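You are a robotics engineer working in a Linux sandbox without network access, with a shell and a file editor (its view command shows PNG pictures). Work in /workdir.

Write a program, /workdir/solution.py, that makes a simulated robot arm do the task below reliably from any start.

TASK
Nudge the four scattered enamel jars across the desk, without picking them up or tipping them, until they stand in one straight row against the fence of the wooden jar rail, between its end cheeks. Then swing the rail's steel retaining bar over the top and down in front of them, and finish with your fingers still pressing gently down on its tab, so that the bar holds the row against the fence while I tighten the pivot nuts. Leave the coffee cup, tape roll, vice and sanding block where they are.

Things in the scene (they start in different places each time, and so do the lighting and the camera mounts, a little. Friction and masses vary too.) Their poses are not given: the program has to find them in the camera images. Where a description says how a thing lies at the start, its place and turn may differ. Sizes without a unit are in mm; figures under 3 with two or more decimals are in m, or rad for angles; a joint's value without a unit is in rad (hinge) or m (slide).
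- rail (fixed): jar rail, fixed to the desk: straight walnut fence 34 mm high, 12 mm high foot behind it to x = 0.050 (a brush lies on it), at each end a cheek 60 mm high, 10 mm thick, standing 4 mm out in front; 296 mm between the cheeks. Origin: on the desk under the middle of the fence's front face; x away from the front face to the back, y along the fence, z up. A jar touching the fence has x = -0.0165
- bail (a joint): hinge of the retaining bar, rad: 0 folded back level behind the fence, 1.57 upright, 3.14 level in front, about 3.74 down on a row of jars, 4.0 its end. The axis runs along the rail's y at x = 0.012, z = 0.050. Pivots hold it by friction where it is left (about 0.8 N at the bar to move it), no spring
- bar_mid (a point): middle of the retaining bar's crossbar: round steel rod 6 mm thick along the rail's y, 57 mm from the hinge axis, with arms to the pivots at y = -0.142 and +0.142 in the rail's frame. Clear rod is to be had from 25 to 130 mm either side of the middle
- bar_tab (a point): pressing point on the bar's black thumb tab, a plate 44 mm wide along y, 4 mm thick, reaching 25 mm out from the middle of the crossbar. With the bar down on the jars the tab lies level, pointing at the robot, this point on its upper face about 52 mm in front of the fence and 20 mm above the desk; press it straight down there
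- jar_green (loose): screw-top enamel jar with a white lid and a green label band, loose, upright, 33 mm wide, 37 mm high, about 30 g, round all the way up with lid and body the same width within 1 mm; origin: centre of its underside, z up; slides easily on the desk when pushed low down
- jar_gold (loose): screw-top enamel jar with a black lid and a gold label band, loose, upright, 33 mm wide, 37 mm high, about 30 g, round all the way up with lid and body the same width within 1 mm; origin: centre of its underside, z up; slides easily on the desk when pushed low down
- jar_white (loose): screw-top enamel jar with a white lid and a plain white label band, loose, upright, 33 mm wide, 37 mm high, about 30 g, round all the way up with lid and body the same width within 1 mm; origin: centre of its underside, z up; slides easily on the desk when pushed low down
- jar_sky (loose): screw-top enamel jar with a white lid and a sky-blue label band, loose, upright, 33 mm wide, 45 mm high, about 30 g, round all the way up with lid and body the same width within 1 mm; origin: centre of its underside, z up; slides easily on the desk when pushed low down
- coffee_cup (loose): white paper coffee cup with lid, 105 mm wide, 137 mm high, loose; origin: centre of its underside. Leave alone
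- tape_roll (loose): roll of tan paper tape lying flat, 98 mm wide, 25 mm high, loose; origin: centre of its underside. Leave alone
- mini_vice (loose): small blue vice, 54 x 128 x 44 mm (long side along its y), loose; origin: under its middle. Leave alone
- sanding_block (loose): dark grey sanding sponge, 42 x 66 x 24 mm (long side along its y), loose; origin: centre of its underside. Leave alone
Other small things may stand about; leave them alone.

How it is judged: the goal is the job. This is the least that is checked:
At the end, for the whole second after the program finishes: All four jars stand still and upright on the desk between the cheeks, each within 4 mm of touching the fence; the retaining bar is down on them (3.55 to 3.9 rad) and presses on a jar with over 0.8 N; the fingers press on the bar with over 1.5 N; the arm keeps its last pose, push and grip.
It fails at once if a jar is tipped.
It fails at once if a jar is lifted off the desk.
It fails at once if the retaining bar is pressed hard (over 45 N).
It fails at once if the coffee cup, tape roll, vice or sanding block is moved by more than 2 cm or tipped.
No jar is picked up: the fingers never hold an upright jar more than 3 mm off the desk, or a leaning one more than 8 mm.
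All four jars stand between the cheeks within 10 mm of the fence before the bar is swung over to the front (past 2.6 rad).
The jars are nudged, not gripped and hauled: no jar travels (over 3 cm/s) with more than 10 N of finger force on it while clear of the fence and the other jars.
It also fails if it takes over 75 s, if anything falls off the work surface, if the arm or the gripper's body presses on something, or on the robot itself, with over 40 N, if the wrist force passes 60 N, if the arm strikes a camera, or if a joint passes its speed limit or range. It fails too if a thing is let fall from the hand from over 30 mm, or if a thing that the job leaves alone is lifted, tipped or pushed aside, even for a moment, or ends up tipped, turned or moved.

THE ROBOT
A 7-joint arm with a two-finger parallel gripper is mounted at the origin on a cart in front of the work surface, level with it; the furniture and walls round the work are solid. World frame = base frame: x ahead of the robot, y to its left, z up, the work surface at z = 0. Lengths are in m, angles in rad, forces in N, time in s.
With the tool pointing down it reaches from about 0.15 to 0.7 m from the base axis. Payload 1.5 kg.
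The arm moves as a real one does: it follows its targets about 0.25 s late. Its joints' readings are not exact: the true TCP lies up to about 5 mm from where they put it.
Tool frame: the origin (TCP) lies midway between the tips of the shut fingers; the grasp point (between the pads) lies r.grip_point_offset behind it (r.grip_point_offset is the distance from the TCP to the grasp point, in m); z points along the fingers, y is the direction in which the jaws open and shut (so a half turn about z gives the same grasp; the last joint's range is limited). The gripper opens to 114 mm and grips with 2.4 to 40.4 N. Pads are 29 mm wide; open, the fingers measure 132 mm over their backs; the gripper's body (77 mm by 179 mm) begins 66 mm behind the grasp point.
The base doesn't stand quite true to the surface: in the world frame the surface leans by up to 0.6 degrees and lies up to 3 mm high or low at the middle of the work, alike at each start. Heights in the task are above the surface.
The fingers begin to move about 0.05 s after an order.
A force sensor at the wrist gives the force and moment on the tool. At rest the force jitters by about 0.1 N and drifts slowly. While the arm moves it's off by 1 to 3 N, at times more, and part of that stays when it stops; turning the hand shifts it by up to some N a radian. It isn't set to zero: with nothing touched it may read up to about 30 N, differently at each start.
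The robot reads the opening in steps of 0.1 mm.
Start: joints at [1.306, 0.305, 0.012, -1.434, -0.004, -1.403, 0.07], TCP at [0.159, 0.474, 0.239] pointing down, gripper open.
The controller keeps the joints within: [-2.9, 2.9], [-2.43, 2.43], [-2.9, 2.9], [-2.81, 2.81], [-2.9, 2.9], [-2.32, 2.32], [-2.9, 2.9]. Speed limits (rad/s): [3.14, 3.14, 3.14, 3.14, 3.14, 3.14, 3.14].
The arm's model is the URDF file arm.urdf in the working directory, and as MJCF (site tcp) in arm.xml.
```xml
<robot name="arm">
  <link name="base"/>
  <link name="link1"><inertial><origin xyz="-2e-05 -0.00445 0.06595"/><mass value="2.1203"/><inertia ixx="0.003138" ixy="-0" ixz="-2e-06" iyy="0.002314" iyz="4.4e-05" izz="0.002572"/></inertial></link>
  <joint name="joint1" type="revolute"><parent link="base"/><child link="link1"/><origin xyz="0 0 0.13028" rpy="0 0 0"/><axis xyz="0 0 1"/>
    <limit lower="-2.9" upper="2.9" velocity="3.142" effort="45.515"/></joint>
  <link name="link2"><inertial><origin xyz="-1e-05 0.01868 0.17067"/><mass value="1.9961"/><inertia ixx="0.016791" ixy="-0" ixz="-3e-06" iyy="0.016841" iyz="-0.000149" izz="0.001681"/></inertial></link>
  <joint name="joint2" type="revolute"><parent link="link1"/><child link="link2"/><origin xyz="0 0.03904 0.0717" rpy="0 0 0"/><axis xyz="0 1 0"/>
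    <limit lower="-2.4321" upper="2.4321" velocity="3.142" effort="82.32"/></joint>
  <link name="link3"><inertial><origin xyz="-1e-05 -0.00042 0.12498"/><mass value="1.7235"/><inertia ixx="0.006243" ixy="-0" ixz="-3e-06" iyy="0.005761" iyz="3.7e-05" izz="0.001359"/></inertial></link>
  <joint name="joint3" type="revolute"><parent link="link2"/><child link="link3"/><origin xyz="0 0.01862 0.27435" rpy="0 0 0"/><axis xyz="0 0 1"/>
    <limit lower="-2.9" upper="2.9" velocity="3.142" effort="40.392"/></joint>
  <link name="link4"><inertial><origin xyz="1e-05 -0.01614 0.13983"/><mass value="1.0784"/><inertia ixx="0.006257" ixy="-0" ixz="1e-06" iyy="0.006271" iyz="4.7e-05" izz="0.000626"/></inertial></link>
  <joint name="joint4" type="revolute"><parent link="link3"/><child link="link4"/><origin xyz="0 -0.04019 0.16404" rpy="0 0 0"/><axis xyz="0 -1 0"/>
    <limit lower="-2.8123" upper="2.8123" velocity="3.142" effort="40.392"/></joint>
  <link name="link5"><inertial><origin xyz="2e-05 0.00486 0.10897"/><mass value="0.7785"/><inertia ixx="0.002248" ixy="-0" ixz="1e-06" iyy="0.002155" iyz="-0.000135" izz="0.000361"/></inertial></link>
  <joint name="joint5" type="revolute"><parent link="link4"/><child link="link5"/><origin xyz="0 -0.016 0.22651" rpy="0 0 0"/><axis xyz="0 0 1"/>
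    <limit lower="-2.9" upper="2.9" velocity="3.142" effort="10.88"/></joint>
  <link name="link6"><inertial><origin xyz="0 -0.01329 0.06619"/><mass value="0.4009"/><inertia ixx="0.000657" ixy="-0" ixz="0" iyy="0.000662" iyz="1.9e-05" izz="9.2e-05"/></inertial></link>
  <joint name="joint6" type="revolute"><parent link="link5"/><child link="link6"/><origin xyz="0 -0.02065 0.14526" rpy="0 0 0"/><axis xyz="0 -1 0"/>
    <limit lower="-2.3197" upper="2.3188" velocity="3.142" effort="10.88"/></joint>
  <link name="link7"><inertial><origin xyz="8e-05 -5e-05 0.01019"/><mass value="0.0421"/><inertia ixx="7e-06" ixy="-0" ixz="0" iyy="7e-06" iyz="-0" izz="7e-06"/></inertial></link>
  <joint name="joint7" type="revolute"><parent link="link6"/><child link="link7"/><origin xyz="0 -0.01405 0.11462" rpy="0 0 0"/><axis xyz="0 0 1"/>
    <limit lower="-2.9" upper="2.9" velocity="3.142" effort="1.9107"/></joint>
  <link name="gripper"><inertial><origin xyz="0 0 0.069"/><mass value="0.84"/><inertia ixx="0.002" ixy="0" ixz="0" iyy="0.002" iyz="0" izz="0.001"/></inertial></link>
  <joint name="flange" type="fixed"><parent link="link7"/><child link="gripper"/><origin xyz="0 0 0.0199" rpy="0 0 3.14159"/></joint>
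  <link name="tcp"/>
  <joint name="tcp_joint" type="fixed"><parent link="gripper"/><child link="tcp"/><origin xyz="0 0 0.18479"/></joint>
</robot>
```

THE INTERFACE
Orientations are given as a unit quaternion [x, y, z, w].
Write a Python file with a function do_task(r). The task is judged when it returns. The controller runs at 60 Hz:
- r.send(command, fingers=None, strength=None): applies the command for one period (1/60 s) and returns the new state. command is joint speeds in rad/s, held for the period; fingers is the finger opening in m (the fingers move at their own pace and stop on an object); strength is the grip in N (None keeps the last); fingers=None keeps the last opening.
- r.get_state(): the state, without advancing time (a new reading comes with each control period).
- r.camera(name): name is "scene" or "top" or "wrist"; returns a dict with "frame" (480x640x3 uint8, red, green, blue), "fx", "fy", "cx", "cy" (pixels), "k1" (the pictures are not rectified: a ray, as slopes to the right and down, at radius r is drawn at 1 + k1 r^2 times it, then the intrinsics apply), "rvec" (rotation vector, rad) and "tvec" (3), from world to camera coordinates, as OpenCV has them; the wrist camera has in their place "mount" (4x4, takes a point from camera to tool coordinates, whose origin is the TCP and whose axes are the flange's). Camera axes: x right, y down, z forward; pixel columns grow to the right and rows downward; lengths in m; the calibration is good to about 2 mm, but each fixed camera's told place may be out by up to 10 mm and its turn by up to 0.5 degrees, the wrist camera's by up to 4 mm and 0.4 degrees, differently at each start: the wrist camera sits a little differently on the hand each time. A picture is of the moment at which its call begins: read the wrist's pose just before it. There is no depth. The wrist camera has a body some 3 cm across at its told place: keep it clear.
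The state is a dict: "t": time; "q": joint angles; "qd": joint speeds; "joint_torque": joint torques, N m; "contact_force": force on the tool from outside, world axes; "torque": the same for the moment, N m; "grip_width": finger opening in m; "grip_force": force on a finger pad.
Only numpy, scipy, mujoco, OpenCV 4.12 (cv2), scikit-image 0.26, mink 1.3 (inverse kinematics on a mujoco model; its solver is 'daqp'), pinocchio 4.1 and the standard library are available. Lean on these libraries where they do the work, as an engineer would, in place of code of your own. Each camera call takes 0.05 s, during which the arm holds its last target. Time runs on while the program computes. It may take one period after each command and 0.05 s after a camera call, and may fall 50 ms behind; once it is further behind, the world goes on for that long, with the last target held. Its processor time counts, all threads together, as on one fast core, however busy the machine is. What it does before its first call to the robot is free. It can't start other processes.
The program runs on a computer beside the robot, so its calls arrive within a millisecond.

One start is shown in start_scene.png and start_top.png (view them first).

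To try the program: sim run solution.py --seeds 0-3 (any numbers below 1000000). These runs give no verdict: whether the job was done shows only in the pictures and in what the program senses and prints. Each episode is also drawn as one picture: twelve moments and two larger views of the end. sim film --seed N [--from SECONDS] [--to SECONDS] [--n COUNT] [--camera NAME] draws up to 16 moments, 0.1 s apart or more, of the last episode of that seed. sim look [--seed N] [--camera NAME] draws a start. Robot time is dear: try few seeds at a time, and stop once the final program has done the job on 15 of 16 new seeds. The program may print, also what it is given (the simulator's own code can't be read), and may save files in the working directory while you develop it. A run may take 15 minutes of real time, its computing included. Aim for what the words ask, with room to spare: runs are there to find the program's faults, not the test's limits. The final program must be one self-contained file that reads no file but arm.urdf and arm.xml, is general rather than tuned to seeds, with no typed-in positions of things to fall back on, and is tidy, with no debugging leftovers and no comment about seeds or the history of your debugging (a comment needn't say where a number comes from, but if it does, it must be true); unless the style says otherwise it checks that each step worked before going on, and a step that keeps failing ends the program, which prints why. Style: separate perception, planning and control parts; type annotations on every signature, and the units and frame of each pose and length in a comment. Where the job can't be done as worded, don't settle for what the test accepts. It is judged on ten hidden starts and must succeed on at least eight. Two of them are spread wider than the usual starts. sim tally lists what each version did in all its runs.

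View /workdir/start_scene.png

View /workdir/start_top.png

```bash
cd /workdir; ls -la; cat arm.xml; sim --help; nproc; which python python3
```

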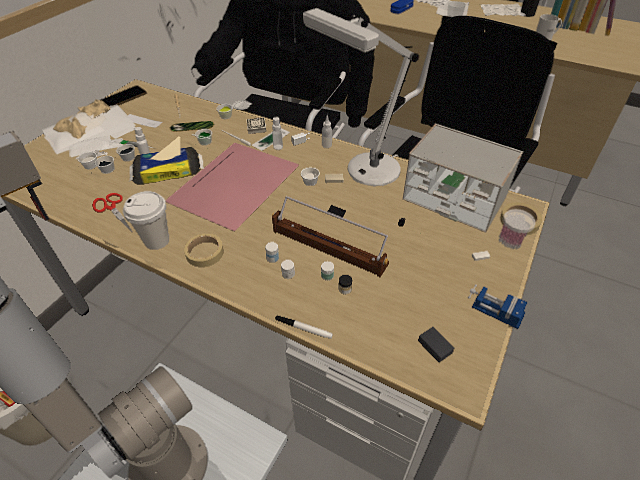

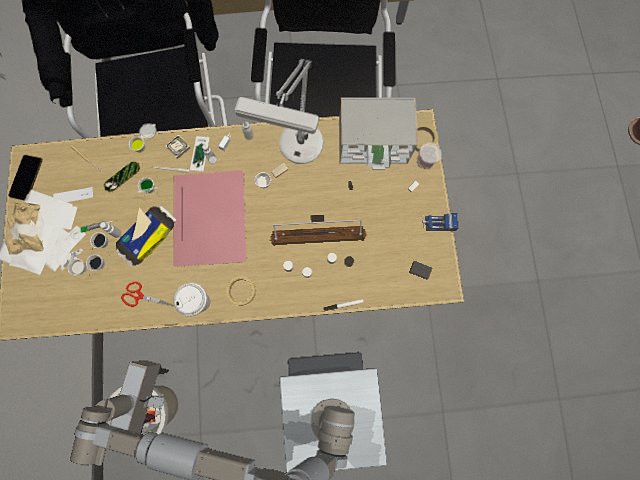

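```text
total 1072
drwxr-xr-x  3 agent agent   4096 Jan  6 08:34 .
drwxr-xr-x 23 root  root    4096 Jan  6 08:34 ..
-rw-r--r--  1 agent agent   3461 Jan  1  1970 arm.urdf
-rw-r--r--  1 agent agent   2403 Jan  1  1970 arm.xml
drwxr-xr-x  2 agent agent   4096 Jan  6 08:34 pics
-rw-r--r--  1 agent agent 551983 Jan  1  1970 start_scene.png
-rw-r--r--  1 agent agent 521069 Jan  1  1970 start_top.png
<mujoco model="arm">
  <compiler angle="radian" eulerseq="XYZ"/>
  <worldbody>
    <body name="link1" pos="0 0 0.13028" euler="0 0 0">
      <joint name="joint1" axis="0 0 1" range="-2.9 2.9" armature="0.22"/>
      <inertial pos="-2e-05 -0.00445 0.06595" mass="2.1203" fullinertia="0.003138 0.002314 0.002572 -0 -2e-06 4.4e-05"/>
      <body name="link2" pos="0 0.03904 0.0717" euler="0 0 0">
        <joint name="joint2" axis="0 1 0" range="-2.4321 2.4321" armature="0.391"/>
        <inertial pos="-1e-05 0.01868 0.17067" mass="1.9961" fullinertia="0.016791 0.016841 0.001681 -0 -3e-06 -0.000149"/>
        <body name="link3" pos="0 0.01862 0.27435" euler="0 0 0">
          <joint name="joint3" axis="0 0 1" range="-2.9 2.9" armature="0.102"/>
          <inertial pos="-1e-05 -0.00042 0.12498" mass="1.7235" fullinertia="0.006243 0.005761 0.001359 -0 -3e-06 3.7e-05"/>
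          <body name="link4" pos="0 -0.04019 0.16404" euler="0 0 0">
            <joint name="joint4" axis="0 -1 0" range="-2.8123 2.8123" armature="0.101"/>
            <inertial pos="1e-05 -0.01614 0.13983" mass="1.0784" fullinertia="0.006257 0.006271 0.000626 -0 1e-06 4.7e-05"/>
            <body name="link5" pos="0 -0.016 0.22651" euler="0 0 0">
              <joint name="joint5" axis="0 0 1" range="-2.9 2.9" armature="0.0219"/>
              <inertial pos="2e-05 0.00486 0.10897" mass="0.7785" fullinertia="0.002248 0.002155 0.000361 -0 1e-06 -0.000135"/>
              <body name="link6" pos="0 -0.02065 0.14526" euler="0 0 0">
                <joint name="joint6" axis="0 -1 0" range="-2.3197 2.3188" armature="0.0215"/>
                <inertial pos="0 -0.01329 0.06619" mass="0.4009" fullinertia="0.000657 0.000662 9.2e-05 -0 0 1.9e-05"/>
                <body name="link7" pos="0 -0.01405 0.11462" euler="0 0 0">
                  <joint name="joint7" axis="0 0 1" range="-2.9 2.9" armature="0.00223"/>
                  <inertial pos="8e-05 -5e-05 0.01019" mass="0.0421" fullinertia="7e-06 7e-06 7e-06 -0 0 -0"/>
                  <body name="gripper" pos="0 0 0.0199" euler="0 0 3.14159">
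                    <inertial pos="0 0 0.069" mass="0.84" diaginertia="0.002 0.002 0.001"/>
                    <site name="tcp" pos="0 0 0.18479"/>
                  </body>
                </body>
              </body>
            </body>
          </body>
        </body>
      </body>
    </body>
  </worldbody>
</mujoco>usage: sim [-h] {run,look,film,tally} ...

positional arguments:
  {run,look,film,tally}

options:
  -h, --help            show this help message and exit
4
/bin/python
/bin/python3
```

```bash
cd /workdir; sim run --help; sim look --help; sim film --help; sim tally; for s in 1 2 3 4; do sim look --seed $s --camera top; done; sim look --seed 1 --camera wrist; ls pics
```

```text
usage: sim run [-h] [--seeds SEEDS] [--film] program

positional arguments:
  program

options:
  -h, --help     show this help message and exit
  --seeds SEEDS
  --film
usage: sim look [-h] [--seed SEED] [--camera CAMERA]

options:
  -h, --help       show this help message and exit
  --seed SEED
  --camera CAMERA
usage: sim film [-h] [--seed SEED] [--from START] [--to STOP] [--n N]
                [--camera CAMERA]

options:
  -h, --help       show this help message and exit
  --seed SEED
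  --from START
  --to STOP
  --n N
  --camera CAMERA
no runs yet
picture: /workdir/pics/look_1.png
picture: /workdir/pics/look_2.png
picture: /workdir/pics/look_3.png
picture: /workdir/pics/look_4.png
picture: /workdir/pics/look_5.png
look_1.png
look_2.png
look_3.png
look_4.png
look_5.png
```

```bash
cd /workdir; python -c "
import cv2,numpy as np
ims=[cv2.imread(f'pics/look_{i}.png') for i in range(1,6)]
print([i.shape for i in ims])
cv2.imwrite('m.png',np.vstack([np.hstack(ims[:2]),np.hstack(ims[2:4])]))
"
```

View /workdir/m.png

View /workdir/pics/look_5.png

```text
[(480, 640, 3), (480, 640, 3), (480, 640, 3), (480, 640, 3), (480, 640, 3)]
```

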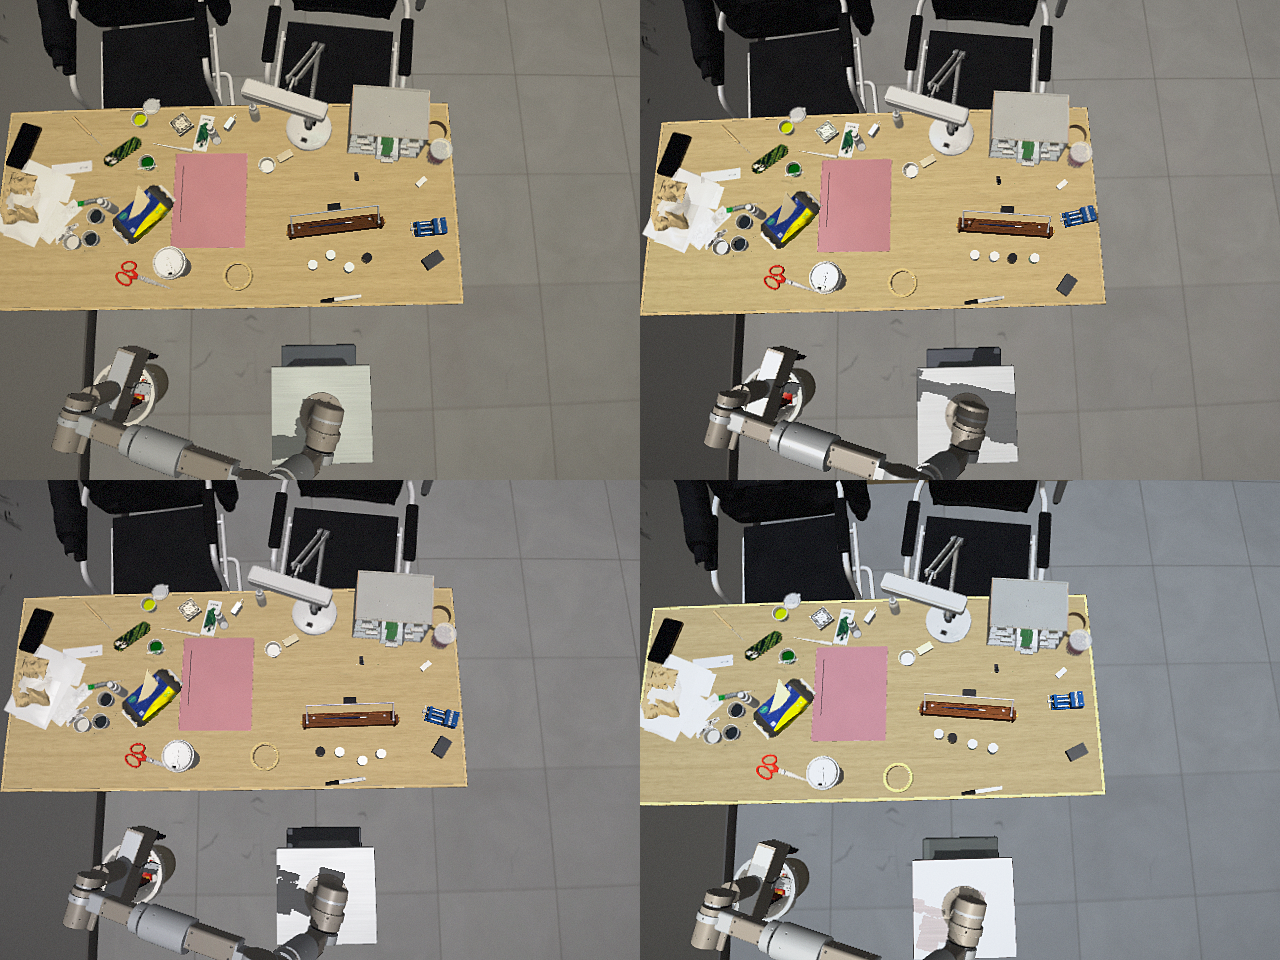

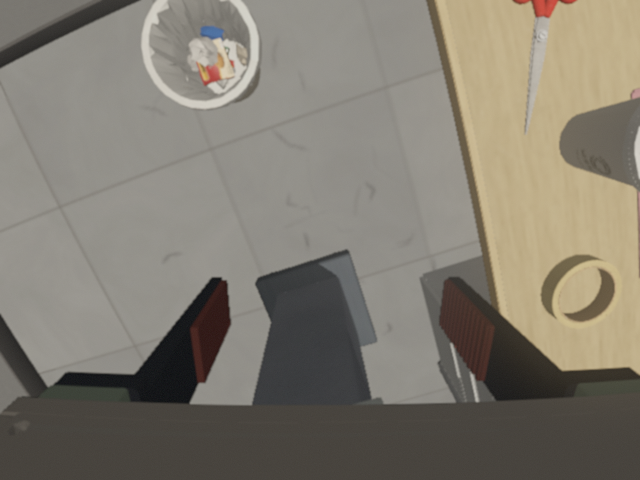

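```bash
cd /workdir; mkdir -p data; cat > probe0.py <<'E'
import pickle, numpy as np, time
def do_task(r):
    np.set_printoptions(precision=4,suppress=True)
    s=r.get_state(); print(s, r.grip_point_offset)
    out={}
    for n in ['scene','top','wrist']:
        c=r.camera(n); out[n]=c
        print(n,{k:v for k,v in c.items() if k!='frame'})
    out['s']=s
    pickle.dump(out,open('data/p0.pkl','wb'))
E
sim run probe0.py --seeds 0; ls data pics
```

```text
seed 0: ran (1.45 s)
  peaks (forces smoothed over 0.04 s; joint_speed as a share of its limit): {'wrist_N': 0.21, 'joint_speed': 0.01}
  printed:
    {'t': 0.0, 'q': array([ 1.3079,  0.3049,  0.0145, -1.4387,  0.0011, -1.4013,  0.0682]), 'qd': array([-0.0077, -0.0016, -0.0095, -0.0003, -0.0091,  0.0045,  0.0031]), 'joint_torque': array([ -0.1115, -19.9076,  -0.6459,   8.293 ,  -0.3958,  -0.2474,
             0.0156]), 'contact_force': array([  4.3802,   8.4115, -14.0889]), 'torque': array([ 0.2072, -0.2673, -0.0985]), 'grip_force': 0.0, 'grip_width': 0.114195} 0.0115
    scene {'fx': 461.61015810522866, 'fy': 461.61015810522866, 'cx': 319.52503630280756, 'cy': 233.20231831929965, 'k1': -0.016444932296671322, 'rvec': array([ 2.1141, -1.2061,  0.446 ]), 'tvec': array([-0.2776,  0.3971,  0.8478])}
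    top {'fx': 414.8346494578667, 'fy': 414.8346494578667, 'cx': 316.7989803754783, 'cy': 243.45217410413414, 'k1': -0.05164989962531638, 'rvec': array([ 2.1289, -2.1281,  0.203 ]), 'tvec': array([0.0279, 0.5731, 1.2979])}
    wrist {'fx': 337.7594804876869, 'fy': 337.7594804876869, 'cx': 314.2751989228407, 'cy': 239.64455529248056, 'k1': -0.06437995771628986, 'mount': array([[ 0.001 , -0.9576, -0.2881,  0.0807],
           [ 1.    ,  0.0011, -0.0001, -0.0149],
           [ 0.0004, -0.2881,  0.9576, -0.1653],
           [ 0.    ,  0.    ,  0.    ,  1.    ]])}
1 run
data:
p0.pkl

pics:
look_1.png
look_2.png
look_3.png
look_4.png
look_5.png
```

```bash
cd /workdir; cat > g.py <<'E'
import pickle,numpy as np,cv2,mujoco
np.set_printoptions(precision=4,suppress=True)
d=pickle.load(open('data/p0.pkl','rb'))
def ray(c,u,v):
    R=cv2.Rodrigues(np.array(c['rvec']))[0]; o=-R.T@c['tvec']
    p=np.array([(u-c['cx'])/c['fx'],(v-c['cy'])/c['fy']]); q=p.copy()
    for _ in range(10): q=p/(1+c['k1']*q@q)
    w=R.T@np.r_[q,1]; return o,w/np.linalg.norm(w)
def pl(c,u,v,z):
    o,w=ray(c,u,v); return o+w*(z-o[2])/w[2]
def tri(a,b):
    A=0;B=0
    for o,w in (ray(d['scene'],*a),ray(d['top'],*b)):
        M=np.eye(3)-np.outer(w,w);A=A+M;B=B+M@o
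    return np.linalg.solve(A,B)
print(ray(d['scene'],320,240),ray(d['top'],320,240))
print('lamp',tri((310,15),(238,105)),tri((375,40),(318,124)),tri((412,57),(305,63)))
for n,p,z in [('railL',(273,238),.04),('railR',(365,233),.04),('j',(288,266),.04),('j',(307,272),.04),('j',(349,261),.04),('pen',(325,307),0),('pen',(362,301),0),('cup',(190,298),.137),('tape',(241,291),.02),('box',(342,163),0),('lampbase',(301,163),0),('edge',(300,313),0),('sand',(420,270),0),('usb',(350,186),0)]:
    print(n,pl(d['top'],*p,z))
print('tab',tri((337,211),(317,218)), 'barends',tri((283,200),(274,224)),tri((386,235),(361,220)))
m=mujoco.MjModel.from_xml_path('arm.xml');D=mujoco.MjData(m);D.qpos[:]=d['s']['q'];mujoco.mj_kinematics(m,D)
print(D.site_xpos,D.site_xmat.reshape(3,3))
cv2.imwrite('m.png',cv2.resize(d['scene']['frame'][170:320,240:440,::-1],None,fx=5,fy=5,interpolation=cv2.INTER_CUBIC))
E
python g.py
```

View /workdir/m.png

```text
(array([-0.0941, -0.4091,  0.8817]), array([ 0.5677,  0.3655, -0.7376])) (array([0.327 , 0.0375, 1.3804]), array([ 0.1904, -0.0146, -0.9816]))
lamp [0.8587 0.2195 0.4352] [0.807  0.0199 0.4354] [1.1    0.0486 0.2625]
railL [0.5936 0.1723 0.04  ]
railR [ 0.6108 -0.1313  0.04  ]
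j [0.5008 0.1218 0.04  ]
j [0.4812 0.0599 0.04  ]
j [ 0.5173 -0.077   0.04  ]
pen [0.3699 0.0008 0.    ]
pen [ 0.3895 -0.1217  0.    ]
cup [0.3914 0.4075 0.137 ]
tape [0.4208 0.2758 0.02  ]
box [ 0.871 -0.061  0.   ]
lampbase [0.8706 0.0833 0.    ]
edge [0.3504 0.083  0.    ]
sand [ 0.4925 -0.3192  0.    ]
usb [ 0.7864 -0.0878  0.    ]
tab [0.6637 0.0253 0.0382] barends [0.6401 0.1738 0.031 ] [ 0.6583 -0.1212  0.0292]
[[0.1546 0.4741 0.2365]] [[ 0.3121  0.95   -0.0061]
 [ 0.9501 -0.3121 -0.0019]
 [-0.0037 -0.0052 -1.    ]]
```

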